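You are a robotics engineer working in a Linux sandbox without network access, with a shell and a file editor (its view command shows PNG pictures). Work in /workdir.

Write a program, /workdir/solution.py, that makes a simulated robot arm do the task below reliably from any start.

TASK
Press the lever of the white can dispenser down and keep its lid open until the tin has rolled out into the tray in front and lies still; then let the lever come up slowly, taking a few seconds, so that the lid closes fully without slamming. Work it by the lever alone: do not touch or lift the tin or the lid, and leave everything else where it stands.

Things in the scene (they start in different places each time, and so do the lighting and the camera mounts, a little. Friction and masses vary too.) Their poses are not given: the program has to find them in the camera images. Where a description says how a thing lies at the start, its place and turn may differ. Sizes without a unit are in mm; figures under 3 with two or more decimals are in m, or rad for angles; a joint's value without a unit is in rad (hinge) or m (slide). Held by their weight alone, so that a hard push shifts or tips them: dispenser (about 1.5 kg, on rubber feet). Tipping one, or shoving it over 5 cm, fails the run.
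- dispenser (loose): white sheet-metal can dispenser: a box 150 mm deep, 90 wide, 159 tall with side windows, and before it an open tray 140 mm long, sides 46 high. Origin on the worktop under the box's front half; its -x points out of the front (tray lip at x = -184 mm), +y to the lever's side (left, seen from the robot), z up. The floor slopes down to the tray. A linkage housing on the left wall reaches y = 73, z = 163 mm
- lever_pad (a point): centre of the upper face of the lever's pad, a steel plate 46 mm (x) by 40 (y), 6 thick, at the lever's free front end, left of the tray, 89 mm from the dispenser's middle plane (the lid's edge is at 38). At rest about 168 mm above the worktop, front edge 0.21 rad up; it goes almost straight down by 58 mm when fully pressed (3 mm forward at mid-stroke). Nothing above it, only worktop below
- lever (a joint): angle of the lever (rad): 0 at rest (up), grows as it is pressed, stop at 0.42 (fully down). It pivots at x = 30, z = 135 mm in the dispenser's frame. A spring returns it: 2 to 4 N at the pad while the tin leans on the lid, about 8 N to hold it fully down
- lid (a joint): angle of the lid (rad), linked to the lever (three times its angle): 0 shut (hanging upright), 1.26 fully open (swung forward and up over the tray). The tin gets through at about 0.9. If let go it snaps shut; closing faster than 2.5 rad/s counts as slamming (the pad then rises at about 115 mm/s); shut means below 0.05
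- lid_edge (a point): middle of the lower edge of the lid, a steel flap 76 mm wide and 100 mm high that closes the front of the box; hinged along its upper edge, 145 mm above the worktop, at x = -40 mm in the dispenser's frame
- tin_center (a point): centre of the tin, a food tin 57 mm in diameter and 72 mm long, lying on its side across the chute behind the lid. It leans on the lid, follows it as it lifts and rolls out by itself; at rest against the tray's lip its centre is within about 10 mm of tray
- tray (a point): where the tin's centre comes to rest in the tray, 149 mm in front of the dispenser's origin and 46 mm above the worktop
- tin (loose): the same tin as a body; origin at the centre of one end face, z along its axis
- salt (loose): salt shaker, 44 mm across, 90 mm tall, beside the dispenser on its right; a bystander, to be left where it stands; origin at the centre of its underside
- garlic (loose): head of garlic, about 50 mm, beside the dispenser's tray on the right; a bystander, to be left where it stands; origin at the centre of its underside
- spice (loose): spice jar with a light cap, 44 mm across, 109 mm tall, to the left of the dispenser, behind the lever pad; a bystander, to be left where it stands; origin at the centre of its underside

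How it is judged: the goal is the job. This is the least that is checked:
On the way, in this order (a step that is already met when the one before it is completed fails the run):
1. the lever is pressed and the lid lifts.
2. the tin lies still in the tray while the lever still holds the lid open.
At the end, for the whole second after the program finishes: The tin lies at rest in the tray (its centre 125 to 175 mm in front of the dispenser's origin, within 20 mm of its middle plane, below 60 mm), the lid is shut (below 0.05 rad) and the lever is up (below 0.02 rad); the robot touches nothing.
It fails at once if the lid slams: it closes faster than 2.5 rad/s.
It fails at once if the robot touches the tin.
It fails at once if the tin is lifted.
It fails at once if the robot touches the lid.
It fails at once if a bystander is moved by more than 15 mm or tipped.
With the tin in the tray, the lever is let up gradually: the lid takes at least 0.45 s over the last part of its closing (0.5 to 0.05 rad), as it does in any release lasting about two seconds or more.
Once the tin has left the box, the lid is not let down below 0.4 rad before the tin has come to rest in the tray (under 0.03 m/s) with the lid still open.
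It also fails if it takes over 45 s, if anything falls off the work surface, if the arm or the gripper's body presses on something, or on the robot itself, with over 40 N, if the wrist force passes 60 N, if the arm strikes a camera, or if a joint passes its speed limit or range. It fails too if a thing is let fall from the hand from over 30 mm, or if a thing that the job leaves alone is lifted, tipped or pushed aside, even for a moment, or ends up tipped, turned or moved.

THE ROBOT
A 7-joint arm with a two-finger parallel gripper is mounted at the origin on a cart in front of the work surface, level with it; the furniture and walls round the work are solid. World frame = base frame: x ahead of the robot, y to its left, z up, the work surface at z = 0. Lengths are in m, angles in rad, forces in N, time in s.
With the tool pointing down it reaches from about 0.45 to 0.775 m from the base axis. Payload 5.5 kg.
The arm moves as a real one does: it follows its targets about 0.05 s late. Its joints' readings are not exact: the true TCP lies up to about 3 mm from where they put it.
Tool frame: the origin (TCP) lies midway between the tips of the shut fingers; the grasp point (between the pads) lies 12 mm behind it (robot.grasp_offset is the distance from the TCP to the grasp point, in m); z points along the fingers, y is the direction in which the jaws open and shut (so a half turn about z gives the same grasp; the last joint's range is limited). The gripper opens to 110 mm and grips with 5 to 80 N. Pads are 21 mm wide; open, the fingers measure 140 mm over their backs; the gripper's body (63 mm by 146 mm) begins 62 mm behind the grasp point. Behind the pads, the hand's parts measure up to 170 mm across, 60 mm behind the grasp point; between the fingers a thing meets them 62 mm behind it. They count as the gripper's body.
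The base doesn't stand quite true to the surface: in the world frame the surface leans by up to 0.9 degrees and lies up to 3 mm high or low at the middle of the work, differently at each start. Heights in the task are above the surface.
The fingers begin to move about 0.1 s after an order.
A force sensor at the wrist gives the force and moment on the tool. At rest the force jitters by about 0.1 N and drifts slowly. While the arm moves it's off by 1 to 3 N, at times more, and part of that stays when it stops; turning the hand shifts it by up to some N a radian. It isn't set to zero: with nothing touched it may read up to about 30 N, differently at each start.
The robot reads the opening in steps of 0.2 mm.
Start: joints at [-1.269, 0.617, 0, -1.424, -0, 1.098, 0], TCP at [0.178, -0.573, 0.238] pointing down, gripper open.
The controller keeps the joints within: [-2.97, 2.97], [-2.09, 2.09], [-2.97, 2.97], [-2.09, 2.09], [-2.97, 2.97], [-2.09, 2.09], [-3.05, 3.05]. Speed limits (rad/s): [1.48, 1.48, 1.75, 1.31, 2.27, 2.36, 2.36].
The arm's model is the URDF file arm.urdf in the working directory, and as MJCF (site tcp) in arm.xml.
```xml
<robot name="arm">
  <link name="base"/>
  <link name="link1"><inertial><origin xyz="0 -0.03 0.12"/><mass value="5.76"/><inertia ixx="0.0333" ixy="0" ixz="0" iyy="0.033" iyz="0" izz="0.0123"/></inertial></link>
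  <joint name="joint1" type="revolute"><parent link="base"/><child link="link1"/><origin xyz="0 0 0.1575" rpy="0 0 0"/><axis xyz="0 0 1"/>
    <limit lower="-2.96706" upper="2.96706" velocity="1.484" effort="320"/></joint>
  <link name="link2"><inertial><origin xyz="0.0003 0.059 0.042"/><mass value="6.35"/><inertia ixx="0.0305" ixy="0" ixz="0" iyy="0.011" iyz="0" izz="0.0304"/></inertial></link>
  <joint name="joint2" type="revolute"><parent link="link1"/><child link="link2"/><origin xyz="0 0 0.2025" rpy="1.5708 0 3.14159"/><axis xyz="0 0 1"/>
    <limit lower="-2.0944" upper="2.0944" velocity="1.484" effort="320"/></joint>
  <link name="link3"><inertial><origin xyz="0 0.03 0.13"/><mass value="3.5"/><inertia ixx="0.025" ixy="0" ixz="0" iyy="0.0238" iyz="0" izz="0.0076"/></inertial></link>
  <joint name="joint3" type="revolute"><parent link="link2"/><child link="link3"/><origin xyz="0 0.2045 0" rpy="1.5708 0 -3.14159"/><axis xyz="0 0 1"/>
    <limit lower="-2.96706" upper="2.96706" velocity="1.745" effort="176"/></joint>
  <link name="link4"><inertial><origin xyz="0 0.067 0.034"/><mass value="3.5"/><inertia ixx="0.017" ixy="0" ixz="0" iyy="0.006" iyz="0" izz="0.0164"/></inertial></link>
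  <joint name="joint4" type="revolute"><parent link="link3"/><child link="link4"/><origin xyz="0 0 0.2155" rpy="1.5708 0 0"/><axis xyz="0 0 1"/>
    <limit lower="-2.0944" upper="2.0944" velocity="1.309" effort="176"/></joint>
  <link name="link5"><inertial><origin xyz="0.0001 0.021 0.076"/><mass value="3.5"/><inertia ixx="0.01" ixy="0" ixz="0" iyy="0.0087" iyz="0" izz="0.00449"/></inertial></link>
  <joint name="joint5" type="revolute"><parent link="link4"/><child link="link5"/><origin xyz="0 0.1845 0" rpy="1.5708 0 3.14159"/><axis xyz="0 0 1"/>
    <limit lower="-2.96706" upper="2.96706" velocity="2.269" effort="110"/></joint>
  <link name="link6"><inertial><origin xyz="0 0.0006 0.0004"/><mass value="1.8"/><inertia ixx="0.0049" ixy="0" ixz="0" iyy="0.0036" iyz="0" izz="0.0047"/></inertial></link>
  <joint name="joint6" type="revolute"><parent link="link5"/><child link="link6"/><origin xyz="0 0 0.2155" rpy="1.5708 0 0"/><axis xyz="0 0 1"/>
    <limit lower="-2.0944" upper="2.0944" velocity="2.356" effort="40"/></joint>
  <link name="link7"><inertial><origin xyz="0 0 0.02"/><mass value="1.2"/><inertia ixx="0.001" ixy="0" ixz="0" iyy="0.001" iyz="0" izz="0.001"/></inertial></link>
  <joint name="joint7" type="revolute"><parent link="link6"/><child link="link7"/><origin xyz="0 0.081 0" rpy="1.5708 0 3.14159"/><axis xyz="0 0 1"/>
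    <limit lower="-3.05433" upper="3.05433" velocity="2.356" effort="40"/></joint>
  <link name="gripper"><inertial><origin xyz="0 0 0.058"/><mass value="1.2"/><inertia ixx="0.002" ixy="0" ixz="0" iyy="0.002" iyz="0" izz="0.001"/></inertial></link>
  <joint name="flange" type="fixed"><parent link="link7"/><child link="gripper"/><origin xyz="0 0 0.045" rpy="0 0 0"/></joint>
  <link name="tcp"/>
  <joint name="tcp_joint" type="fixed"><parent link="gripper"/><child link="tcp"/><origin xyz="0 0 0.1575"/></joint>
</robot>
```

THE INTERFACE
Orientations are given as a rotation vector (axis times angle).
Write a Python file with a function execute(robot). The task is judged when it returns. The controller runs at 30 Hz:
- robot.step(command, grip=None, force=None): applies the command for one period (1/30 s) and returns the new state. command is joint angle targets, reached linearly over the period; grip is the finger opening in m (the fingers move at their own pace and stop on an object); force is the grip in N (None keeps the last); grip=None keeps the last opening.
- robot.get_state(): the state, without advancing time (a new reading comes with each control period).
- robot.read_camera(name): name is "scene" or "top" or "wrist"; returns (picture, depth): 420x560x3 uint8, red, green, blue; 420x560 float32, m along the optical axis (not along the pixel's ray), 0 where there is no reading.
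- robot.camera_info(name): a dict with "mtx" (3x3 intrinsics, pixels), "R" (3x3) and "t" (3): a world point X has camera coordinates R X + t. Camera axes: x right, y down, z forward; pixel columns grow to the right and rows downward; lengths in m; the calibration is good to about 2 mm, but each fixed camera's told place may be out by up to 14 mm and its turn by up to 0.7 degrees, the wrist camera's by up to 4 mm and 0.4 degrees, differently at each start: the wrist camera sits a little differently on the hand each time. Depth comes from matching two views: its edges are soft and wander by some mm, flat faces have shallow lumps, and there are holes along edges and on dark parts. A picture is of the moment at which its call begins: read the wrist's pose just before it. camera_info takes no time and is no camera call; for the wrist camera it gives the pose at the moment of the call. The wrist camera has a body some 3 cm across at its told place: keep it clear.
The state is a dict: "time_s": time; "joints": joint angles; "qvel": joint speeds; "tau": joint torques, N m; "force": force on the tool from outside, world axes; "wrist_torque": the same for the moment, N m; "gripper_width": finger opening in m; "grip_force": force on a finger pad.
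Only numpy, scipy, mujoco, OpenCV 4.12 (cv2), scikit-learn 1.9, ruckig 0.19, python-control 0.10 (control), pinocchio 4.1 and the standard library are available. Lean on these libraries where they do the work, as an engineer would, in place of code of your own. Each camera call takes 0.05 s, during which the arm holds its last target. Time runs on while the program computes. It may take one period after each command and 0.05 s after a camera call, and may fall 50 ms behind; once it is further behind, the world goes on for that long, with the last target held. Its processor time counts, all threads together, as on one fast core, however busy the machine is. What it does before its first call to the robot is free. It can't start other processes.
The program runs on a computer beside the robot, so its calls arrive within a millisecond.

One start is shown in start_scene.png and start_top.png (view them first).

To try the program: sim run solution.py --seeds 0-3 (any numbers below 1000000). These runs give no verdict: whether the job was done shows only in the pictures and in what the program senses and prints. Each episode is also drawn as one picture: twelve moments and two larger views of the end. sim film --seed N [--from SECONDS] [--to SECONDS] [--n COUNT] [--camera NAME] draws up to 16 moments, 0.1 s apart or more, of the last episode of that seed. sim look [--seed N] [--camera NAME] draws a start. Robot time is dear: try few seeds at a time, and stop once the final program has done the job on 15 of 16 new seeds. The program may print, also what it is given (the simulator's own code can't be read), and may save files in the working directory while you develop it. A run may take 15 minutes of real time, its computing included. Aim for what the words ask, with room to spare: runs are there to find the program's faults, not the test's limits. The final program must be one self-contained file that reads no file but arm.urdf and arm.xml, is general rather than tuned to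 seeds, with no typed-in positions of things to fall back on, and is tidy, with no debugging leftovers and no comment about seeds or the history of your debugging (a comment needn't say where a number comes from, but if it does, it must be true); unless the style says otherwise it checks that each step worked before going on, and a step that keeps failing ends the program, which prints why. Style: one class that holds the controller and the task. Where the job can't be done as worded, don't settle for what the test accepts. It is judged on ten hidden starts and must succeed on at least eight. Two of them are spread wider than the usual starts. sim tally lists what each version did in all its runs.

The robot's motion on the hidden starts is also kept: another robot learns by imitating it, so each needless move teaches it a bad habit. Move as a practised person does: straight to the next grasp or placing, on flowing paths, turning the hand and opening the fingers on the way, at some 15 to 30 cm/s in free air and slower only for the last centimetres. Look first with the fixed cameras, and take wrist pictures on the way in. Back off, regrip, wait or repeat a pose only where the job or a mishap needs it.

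View /workdir/start_scene.png

View /workdir/start_top.png

```bash
cd /workdir; ls -la; cat arm.xml; sim --help; nproc
```

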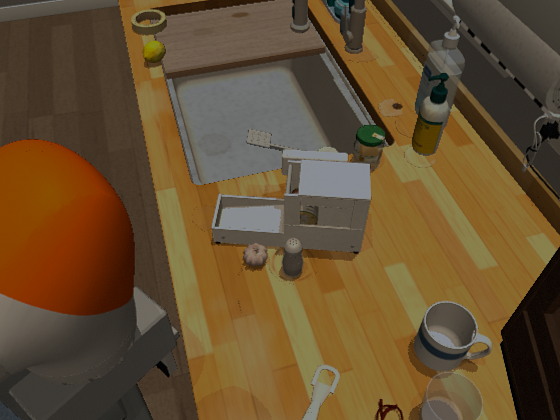

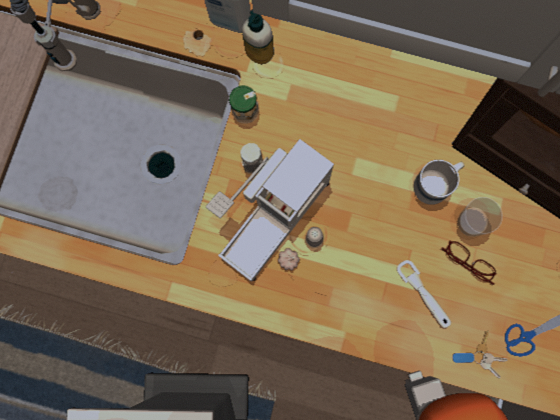

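```text
total 660
drwxr-xr-x  3 agent agent   4096 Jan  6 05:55 .
drwxr-xr-x 23 root  root    4096 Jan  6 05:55 ..
-rw-r--r--  1 agent agent   3287 Jan  1  1970 arm.urdf
-rw-r--r--  1 agent agent   2241 Jan  1  1970 arm.xml
drwxr-xr-x  2 agent agent   4096 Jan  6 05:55 pics
-rw-r--r--  1 agent agent 301340 Jan  1  1970 start_scene.png
-rw-r--r--  1 agent agent 349690 Jan  1  1970 start_top.png
<mujoco model="arm">
  <compiler angle="radian" eulerseq="XYZ"/>
  <worldbody>
    <body name="link1" pos="0 0 0.1575" euler="0 0 0">
      <joint name="joint1" axis="0 0 1" range="-2.96706 2.96706" armature="6.61"/>
      <inertial pos="0 -0.03 0.12" mass="5.76" fullinertia="0.0333 0.033 0.0123 0 0 0"/>
      <body name="link2" pos="0 0 0.2025" euler="1.5708 0 3.14159">
        <joint name="joint2" axis="0 0 1" range="-2.0944 2.0944" armature="6.61"/>
        <inertial pos="0.0003 0.059 0.042" mass="6.35" fullinertia="0.0305 0.011 0.0304 0 0 0"/>
        <body name="link3" pos="0 0.2045 0" euler="1.5708 0 -3.14159">
          <joint name="joint3" axis="0 0 1" range="-2.96706 2.96706" armature="3.13"/>
          <inertial pos="0 0.03 0.13" mass="3.5" fullinertia="0.025 0.0238 0.0076 0 0 0"/>
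          <body name="link4" pos="0 0 0.2155" euler="1.5708 0 0">
            <joint name="joint4" axis="0 0 1" range="-2.0944 2.0944" armature="3.13"/>
            <inertial pos="0 0.067 0.034" mass="3.5" fullinertia="0.017 0.006 0.0164 0 0 0"/>
            <body name="link5" pos="0 0.1845 0" euler="1.5708 0 3.14159">
              <joint name="joint5" axis="0 0 1" range="-2.96706 2.96706" armature="1.76"/>
              <inertial pos="0.0001 0.021 0.076" mass="3.5" fullinertia="0.01 0.0087 0.00449 0 0 0"/>
              <body name="link6" pos="0 0 0.2155" euler="1.5708 0 0">
                <joint name="joint6" axis="0 0 1" range="-2.0944 2.0944" armature="0.514"/>
                <inertial pos="0 0.0006 0.0004" mass="1.8" fullinertia="0.0049 0.0036 0.0047 0 0 0"/>
                <body name="link7" pos="0 0.081 0" euler="1.5708 0 3.14159">
                  <joint name="joint7" axis="0 0 1" range="-3.05433 3.05433" armature="0.504"/>
                  <inertial pos="0 0 0.02" mass="1.2" fullinertia="0.001 0.001 0.001 0 0 0"/>
                  <body name="gripper" pos="0 0 0.045" euler="0 0 0">
                    <inertial pos="0 0 0.058" mass="1.2" diaginertia="0.002 0.002 0.001"/>
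                    <site name="tcp" pos="0 0 0.1575"/>
                  </body>
                </body>
              </body>
            </body>
          </body>
        </body>
      </body>
    </body>
  </worldbody>
</mujoco>usage: sim [-h] {run,look,film,tally} ...

positional arguments:
  {run,look,film,tally}

options:
  -h, --help            show this help message and exit
4
```

```bash
cd /workdir; sim run --help; sim look --help; sim film --help; for s in 1 2 3 4 5 6; do sim look --seed $s; done; ls pics
```

```text
usage: sim run [-h] [--seeds SEEDS] [--film] program

positional arguments:
  program

options:
  -h, --help     show this help message and exit
  --seeds SEEDS
  --film
usage: sim look [-h] [--seed SEED] [--camera CAMERA]

options:
  -h, --help       show this help message and exit
  --seed SEED
  --camera CAMERA
usage: sim film [-h] [--seed SEED] [--from START] [--to STOP] [--n N]
                [--camera CAMERA]

options:
  -h, --help       show this help message and exit
  --seed SEED
  --from START
  --to STOP
  --n N
  --camera CAMERA
picture: /workdir/pics/look_1.png
picture: /workdir/pics/look_2.png
picture: /workdir/pics/look_3.png
picture: /workdir/pics/look_4.png
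picture: /workdir/pics/look_5.png
picture: /workdir/pics/look_6.png
look_1.png
look_2.png
look_3.png
look_4.png
look_5.png
look_6.png
```

```bash
cd /workdir; python -c "
import cv2,numpy as np
ims=[cv2.imread(f'pics/look_{i}.png') for i in range(1,7)]
print(ims[0].shape)
cv2.imwrite('pics/m.png',np.vstack([np.hstack(ims[i:i+2]) for i in (0,2,4)]))"
```

View /workdir/pics/m.png

```text
(420, 560, 3)
```

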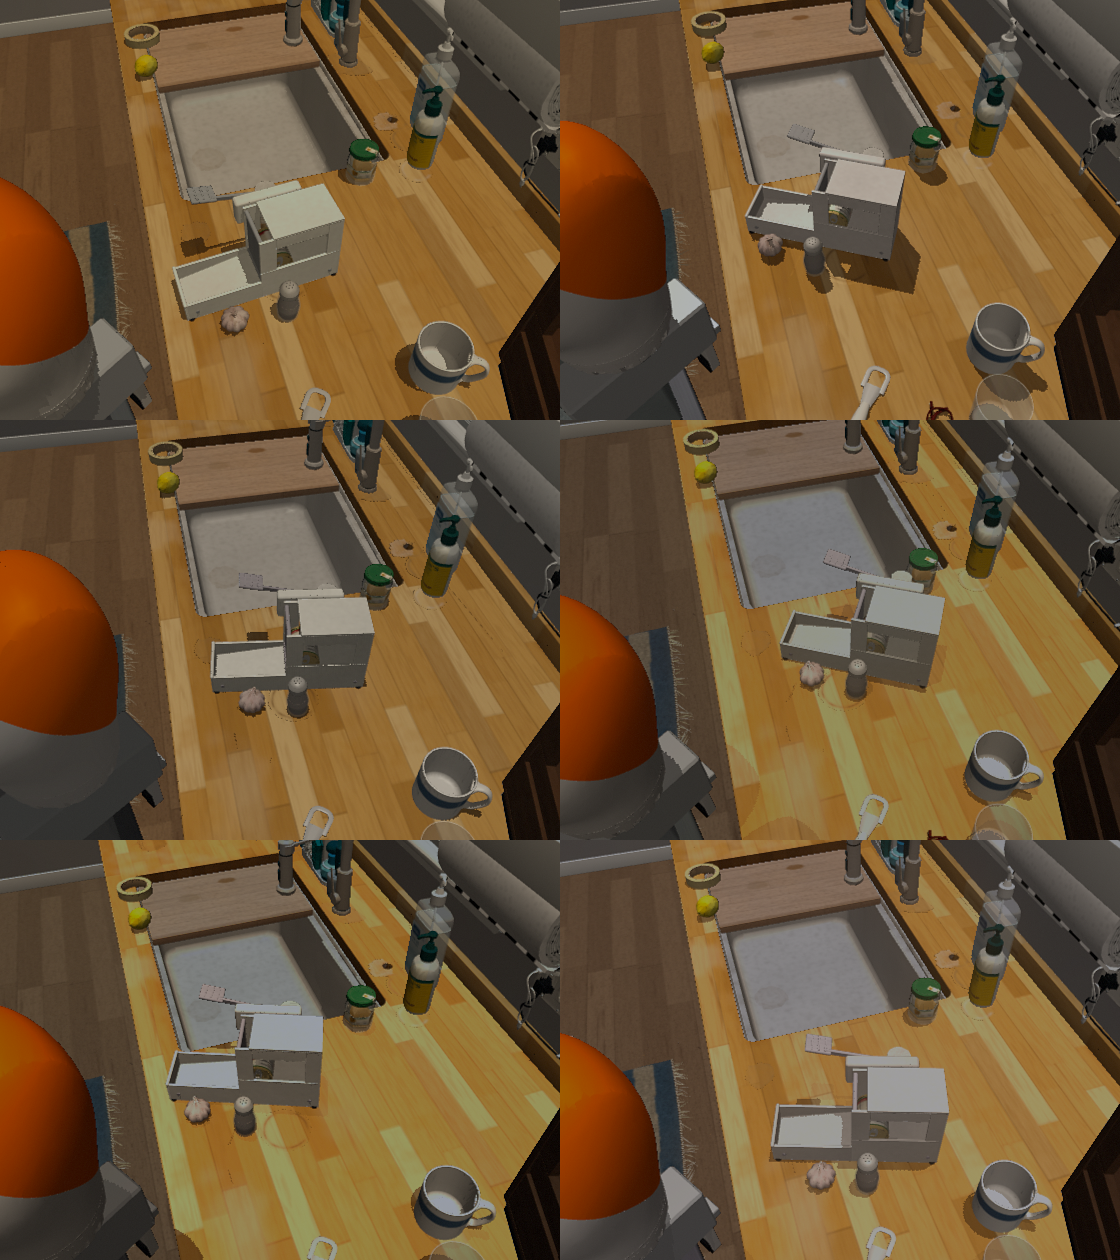

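```bash
cd /workdir; mkdir -p data; cat > probe.py <<'E'
import numpy as np, pickle, glob
def execute(robot):
    d={'state':robot.get_state()}
    for n in ('scene','top','wrist'):
        d[n]=(robot.camera_info(n),)+tuple(robot.read_camera(n))
        print(n,d[n][0], -d[n][0]['R'].T@d[n][0]['t'] if hasattr(d[n][0]['R'],'T') else '')
    print(d['state'])
    pickle.dump(d,open(f'data/p{len(glob.glob("data/p*"))}_{np.random.randint(1e6)}.pkl','wb'))
E
sim run probe.py --seeds 0-2; ls data pics
```

```text
seed 0: ran (1.45 s)
  peaks (forces smoothed over 0.04 s; joint_speed as a share of its limit): {'wrist_N': 0.02, 'joint_speed': 0.0}
  printed:
    scene {'mtx': array([[520.62309373,   0.        , 281.28665045],
           [  0.        , 520.62309373, 219.31135534],
           [  0.        ,   0.        ,   1.        ]]), 'R': array([[ 0.85329526, -0.5203796 , -0.03304951],
           [-0.4087872 , -0.62827074, -0.66194327],
           [ 0.32369773,  0.57834327, -0.74882497]]), 't': array([-0.62762666,  0.0851065 ,  1.04015008])} [ 0.23364708 -0.874698    0.81448327]
    top {'mtx': array([[628.75158318,   0.        , 292.01829815],
           [  0.        , 628.75158318, 215.63021998],
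           [  0.        ,   0.        ,   1.        ]]), 'R': array([[-0.00307886, -0.99997256, -0.00673796],
           [-0.98678872,  0.00412958, -0.16195978],
           [ 0.16198316,  0.00615029, -0.98677436]]), 't': array([-0.31153832,  0.57717803,  1.35011586])} [ 0.34989755 -0.32221688  1.42364021]
    wrist {'mtx': array([[370.28123522,   0.        , 276.38047492],
           [  0.        , 370.28123522, 213.95188528],
           [  0.        ,   0.        ,   1.        ]]), 'R': array([[-9.54747010e-01, -2.97418042e-01, -8.09697892e-04],
           [-2.85058413e-01,  9.14287674e-01,  2.87784208e-01],
           [-8.48519188e-02,  2.74991923e-01, -9.57694938e-01]]), 't': array([0.00647262, 0.53698705, 0.55340123])} [ 0.20620955 -0.64121644  0.3754584 ]
    {'time_s': 0.0, 'joints': array([-1.26901190e+00,  6.17293495e-01,  2.29456343e-05, -1.42439503e+00,
           -6.02284810e-08,  1.09826895e+00,  2.25726668e-05]), 'qvel': array([-0.00206366, -0.00092721, -0.00166333, -0.00017597,  0.00111306,
            0.00346423,  0.00016287]), 'tau': array([-1.20285576e-01, -6.00634323e+01, -5.09855650e-01,  2.48127055e+01,
           -6.50868380e-01, -2.19674837e-02,  3.38563675e-03]), 'force': array([  5.65168776,  10.870956  , -18.20938732]), 'wrist_torque': array([ 0.37448998, -0.37139783, -0.10725602]), 'grip_force': 0.0, 'gripper_width': 0.110594}
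seed 1: ran (1.45 s)
  peaks (forces smoothed over 0.04 s; joint_speed as a share of its limit): {'wrist_N': 0.03, 'joint_speed': 0.0}
  printed:
    scene {'mtx': array([[520.62309373,   0.        , 281.28665045],
           [  0.        , 520.62309373, 219.31135534],
           [  0.        ,   0.        ,   1.        ]]), 'R': array([[ 0.85420471, -0.51976902, -0.01320906],
           [-0.39833868, -0.63789223, -0.65910531],
           [ 0.33415656,  0.56827254, -0.75193465]]), 't': array([-0.65400978,  0.10214038,  1.00605016])} [ 0.26316644 -0.84649015  0.81516639]
    top {'mtx': array([[628.75158318,   0.        , 292.01829815],
           [  0.        , 628.75158318, 215.63021998],
           [  0.        ,   0.        ,   1.        ]]), 'R': array([[-1.88554848e-02, -9.99822207e-01, -1.57613711e-04],
           [-9.91806185e-01,  1.87242335e-02, -1.26372049e-01],
           [ 1.26352532e-01, -2.22648399e-03, -9.91982903e-01]]), 't': array([-0.30983433,  0.5384222 ,  1.35520539])} [ 0.35693476 -0.31684344  1.41233326]
    wrist {'mtx': array([[370.28123522,   0.        , 276.38047492],
           [  0.        , 370.28123522, 213.95188528],
           [  0.        ,   0.        ,   1.        ]]), 'R': array([[-9.54747017e-01, -2.97418020e-01, -8.09783620e-04],
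           [-2.85058431e-01,  9.14287721e-01,  2.87784042e-01],
           [-8.48517846e-02,  2.74991791e-01, -9.57694988e-01]]), 't': array([0.00647138, 0.53698806, 0.55339709])} [ 0.20620824 -0.64121655  0.37545427]
    {'time_s': 0.0, 'joints': array([-1.26899752e+00,  6.17306778e-01,  2.73709566e-06, -1.42440931e+00,
            4.02642837e-06,  1.09830721e+00, -6.02291698e-06]), 'qvel': array([-1.72133564e-03, -7.45761274e-05,  2.30741964e-03,  1.33864528e-03,
            1.21202242e-03,  9.46693240e-04,  1.15553240e-03]), 'tau': array([ 7.45943411e-01, -6.02325933e+01, -8.94421256e-02,  2.47346047e+01,
           -6.02341242e-01, -3.25174965e-03,  3.43143245e-03]), 'force': array([  1.62118942, -10.35760185,  -4.69537495]), 'wrist_torque': array([-0.12797643, -0.0176784 , -0.02047537]), 'grip_force': 0.0, 'gripper_width': 0.110594}
seed 2: ran (1.45 s)
  peaks (forces smoothed over 0.04 s; joint_speed as a share of its limit): {'wrist_N': 0.02, 'joint_speed': 0.0}
  printed:
    scene {'mtx': array([[520.62309373,   0.        , 281.28665045],
           [  0.        , 520.62309373, 219.31135534],
           [  0.        ,   0.        ,   1.        ]]), 'R': array([[ 0.86027998, -0.50980927, -0.00358668],
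           [-0.38332954, -0.64218096, -0.66382383],
           [ 0.33612025,  0.57244923, -0.74788038]]), 't': array([-0.63348056,  0.06467384,  1.0285211 ])} [ 0.22405527 -0.87019806  0.8098707 ]
    top {'mtx': array([[628.75158318,   0.        , 292.01829815],
           [  0.        , 628.75158318, 215.63021998],
           [  0.        ,   0.        ,   1.        ]]), 'R': array([[-0.03031481, -0.99933843, -0.02009289],
           [-0.98590551,  0.03320424, -0.163975  ],
           [ 0.16453369,  0.01483882, -0.98625984]]), 't': array([-0.30515123,  0.57287083,  1.37765032])} [ 0.32887601 -0.34441379  1.44652631]
    wrist {'mtx': array([[370.28123522,   0.        , 276.38047492],
           [  0.        , 370.28123522, 213.95188528],
           [  0.        ,   0.        ,   1.        ]]), 'R': array([[-9.54747061e-01, -2.97417877e-01, -8.09887441e-04],
           [-2.85058302e-01,  9.14287689e-01,  2.87784269e-01],
           [-8.48517160e-02,  2.74992050e-01, -9.57694919e-01]]), 't': array([0.00646875, 0.53699431, 0.55339445])} [ 0.20620718 -0.64122244  0.37544978]
    {'time_s': 0.0, 'joints': array([-1.26897808e+00,  6.17307209e-01,  1.19440404e-05, -1.42439636e+00,
           -1.16987749e-05,  1.09831879e+00,  3.53333849e-06]), 'qvel': array([ 0.00144895,  0.00074928,  0.00110522, -0.00163205,  0.00107684,
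            0.0003423 ,  0.00019768]), 'tau': array([-3.24198265e-01, -6.00240331e+01, -6.12189504e-01,  2.48291634e+01,
           -6.60656338e-01, -2.50041189e-02, -5.92354861e-04]), 'force': array([ -0.42248688,  -3.95182216, -15.62520787]), 'wrist_torque': array([-0.01842882,  0.23498702, -0.06015347]), 'grip_force': 0.0, 'gripper_width': 0.110594}
3 run
data:
p0_929530.pkl
p1_943925.pkl
p2_218181.pkl

pics:
look_1.png
look_2.png
look_3.png
look_4.png
look_5.png
look_6.png
m.png
```

```bash
cd /workdir; cat > v.py <<'E'
import pickle,glob,numpy as np,cv2
def cloud(info,dep):
    K,R,t=info['mtx'],info['R'],info['t']
    v,u=np.mgrid[:420,:560]
    P=np.stack([(u-K[0,2])/K[0,0]*dep,(v-K[1,2])/K[1,1]*dep,dep],-1)
    return (P-t)@R
if __name__=='__main__':
  rows=[]
  for f in sorted(glob.glob('data/p*'))[:3]:
    d=pickle.load(open(f,'rb'));r=[]
    for n in ('scene','top'):
        info,im,dep=d[n];X=cloud(info,dep)
        h=cv2.applyColorMap(np.clip((X[...,2]+.03)/.25*255,0,255).astype(np.uint8),cv2.COLORMAP_TURBO);h[dep==0]=0
        r+=[h]
    r.append(d['top'][1][...,::-1])
    rows.append(np.hstack(r))
  cv2.imwrite('pics/m.png',np.vstack(rows))
  cv2.imwrite('pics/w.png',d['wrist'][1][...,::-1])
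E
python v.py
```

View /workdir/pics/m.png

View /workdir/pics/w.png

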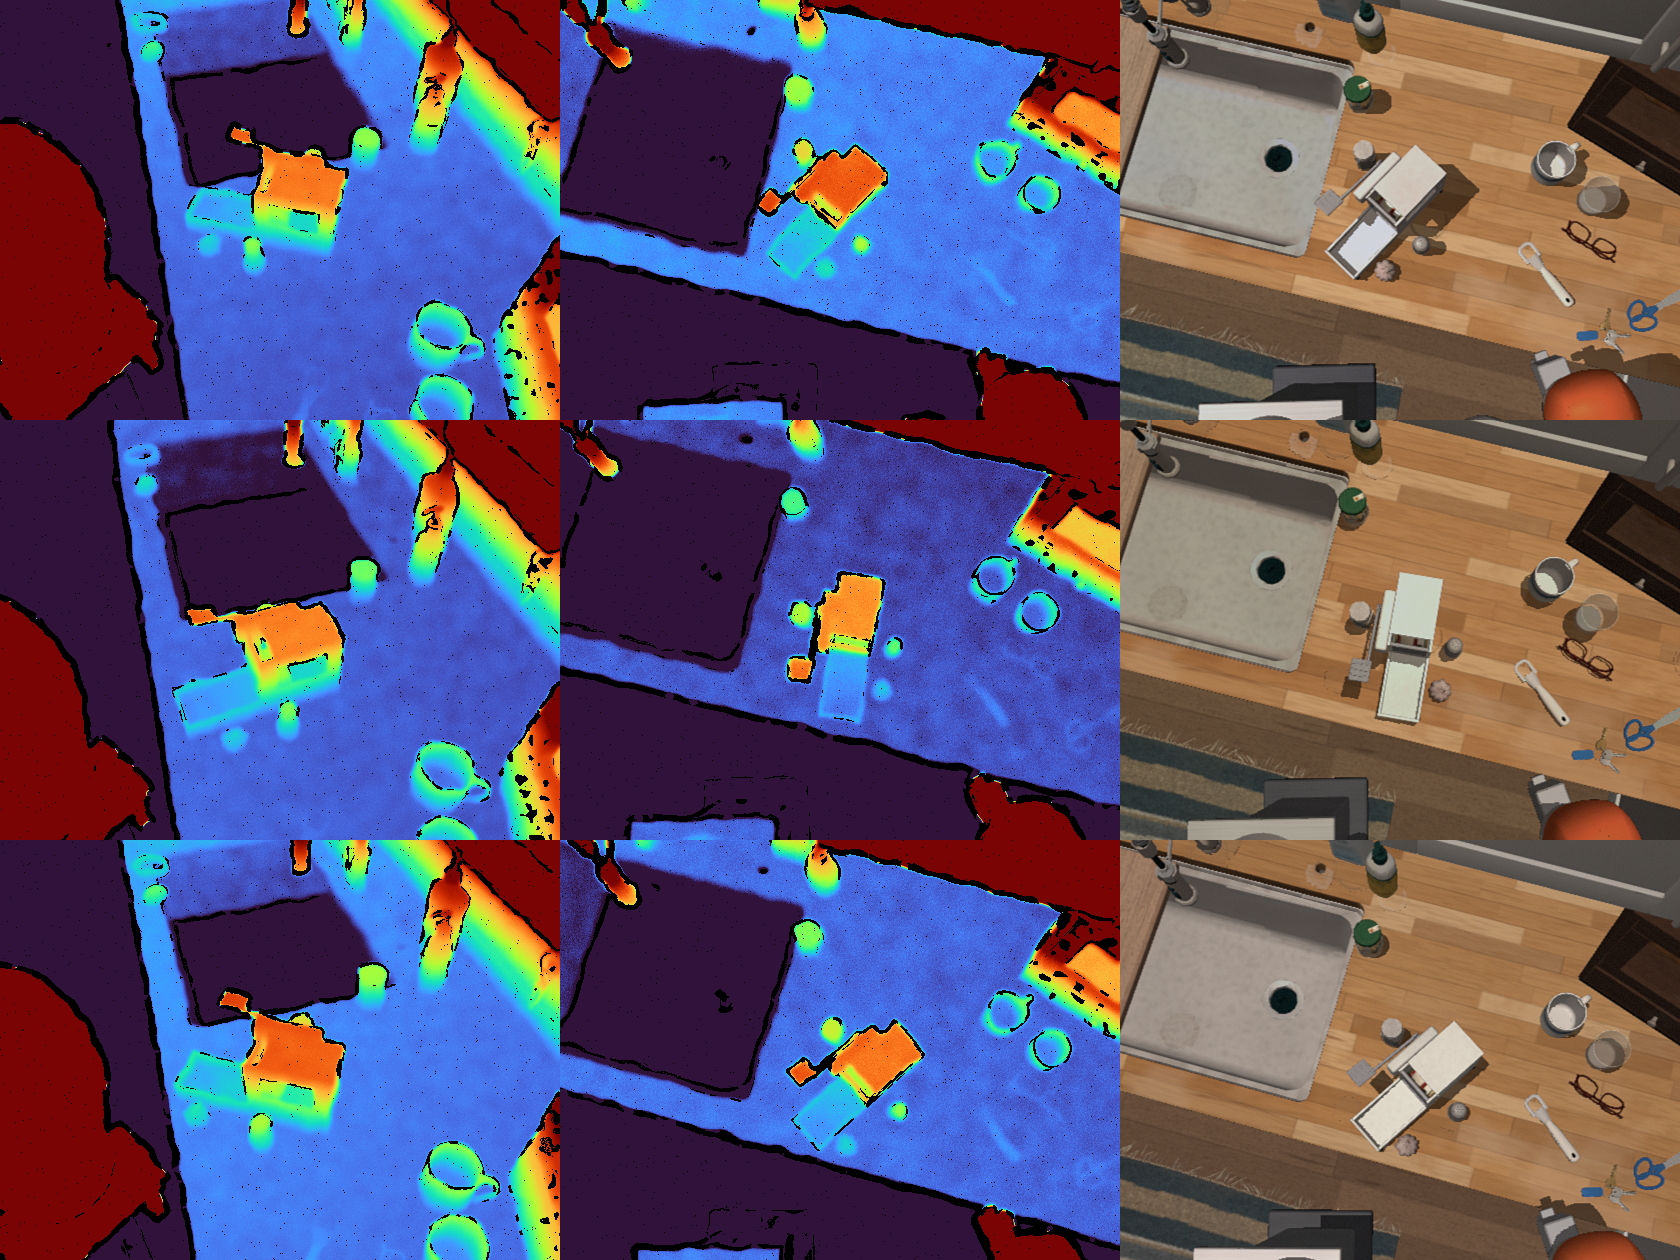

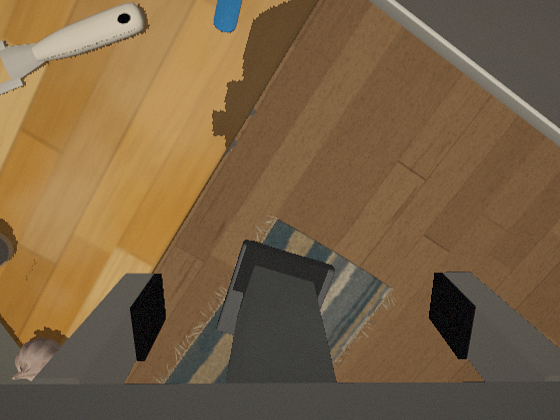

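```bash
cd /workdir; cat > v2.py <<'E'
from v import *
import matplotlib
E
python -c "import matplotlib" ; cat > v2.py <<'E'
from v import *
from scipy import ndimage
rows=[]
for f in sorted(glob.glob('data/p*'))[:3]:
    d=pickle.load(open(f,'rb'));r=[]
    for n in ('top','scene'):
        info,im,dep=d[n];X=cloud(info,dep);P=X[dep>0];C=im[dep>0]
        s=P[np.abs(P[:,2])<.03][::5];s=s[s[:,0]>.3]
        for tol in (.02,.008,.004,.004):
            c=np.linalg.lstsq(np.c_[s[:,:2],np.ones(len(s))],s[:,2],rcond=None)[0]
            e=s[:,2]-np.c_[s[:,:2],np.ones(len(s))]@c; s=s[np.abs(e)<tol]
        h=X[...,2]-X[...,:2]@c[:2]-c[2]
        lab,k=ndimage.label((h>.145)&(h<.19)&(dep>0))
        print(f,n,c.round(4),e.std())
        for i in range(1,k+1):
            Q=X[lab==i]
            if len(Q)>60 and Q[:,0].mean()<.75 and Q[:,0].mean()>.35 and abs(Q[:,1].mean()+.2)<.3:
                print('  ',len(Q),Q.mean(0).round(3),np.median(h[lab==i]).round(4),np.round(cv2.minAreaRect((Q[:,:2]*1000).astype(np.float32))[1]))
    r=[cv2.resize(d['top'][1][120:320,180:380,::-1],None,fx=3,fy=3,interpolation=cv2.INTER_CUBIC),cv2.resize(d['scene'][1][120:320,160:360,::-1],None,fx=3,fy=3,interpolation=cv2.INTER_CUBIC)]
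    rows.append(np.vstack(r))
cv2.imwrite('pics/m.png',np.hstack(rows))
E
python v2.py
```

View /workdir/pics/m.png

```text
data/p0_929530.pkl top [0.0044 0.0118 0.0126] 0.002137618161603107
   3082 [ 0.618 -0.307  0.17 ] 0.1591 [123. 165.]
   254 [ 0.576 -0.155  0.175] 0.1631 [32. 38.]
data/p0_929530.pkl scene [0.0039 0.017  0.0036] 0.0017866752010930079
   187 [ 0.557 -0.149  0.166] 0.1645 [50. 38.]
   3523 [ 0.595 -0.31   0.159] 0.1592 [134. 164.]
data/p1_943925.pkl top [-0.016   0.0057  0.0025] 0.002138075271206739
   2984 [ 0.572 -0.317  0.151] 0.16 [114. 159.]
   345 [ 0.452 -0.214  0.158] 0.1653 [42. 39.]
data/p1_943925.pkl scene [-0.0104  0.004   0.0055] 0.0018278578944699603
   3896 [ 0.58  -0.34   0.156] 0.159 [129. 170.]
   288 [ 0.463 -0.234  0.164] 0.1659 [49. 46.]
data/p2_218181.pkl top [-0.0044  0.0066  0.0066] 0.0021455685979907472
   3059 [ 0.557 -0.367  0.161] 0.1596 [116. 164.]
   286 [ 0.523 -0.213  0.167] 0.166 [36. 42.]
data/p2_218181.pkl scene [-0.0081  0.0125  0.0187] 0.0017690984250001943
   287 [ 0.512 -0.213  0.177] 0.1675 [54. 50.]
   4254 [ 0.54  -0.376  0.168] 0.1595 [133. 170.]
```

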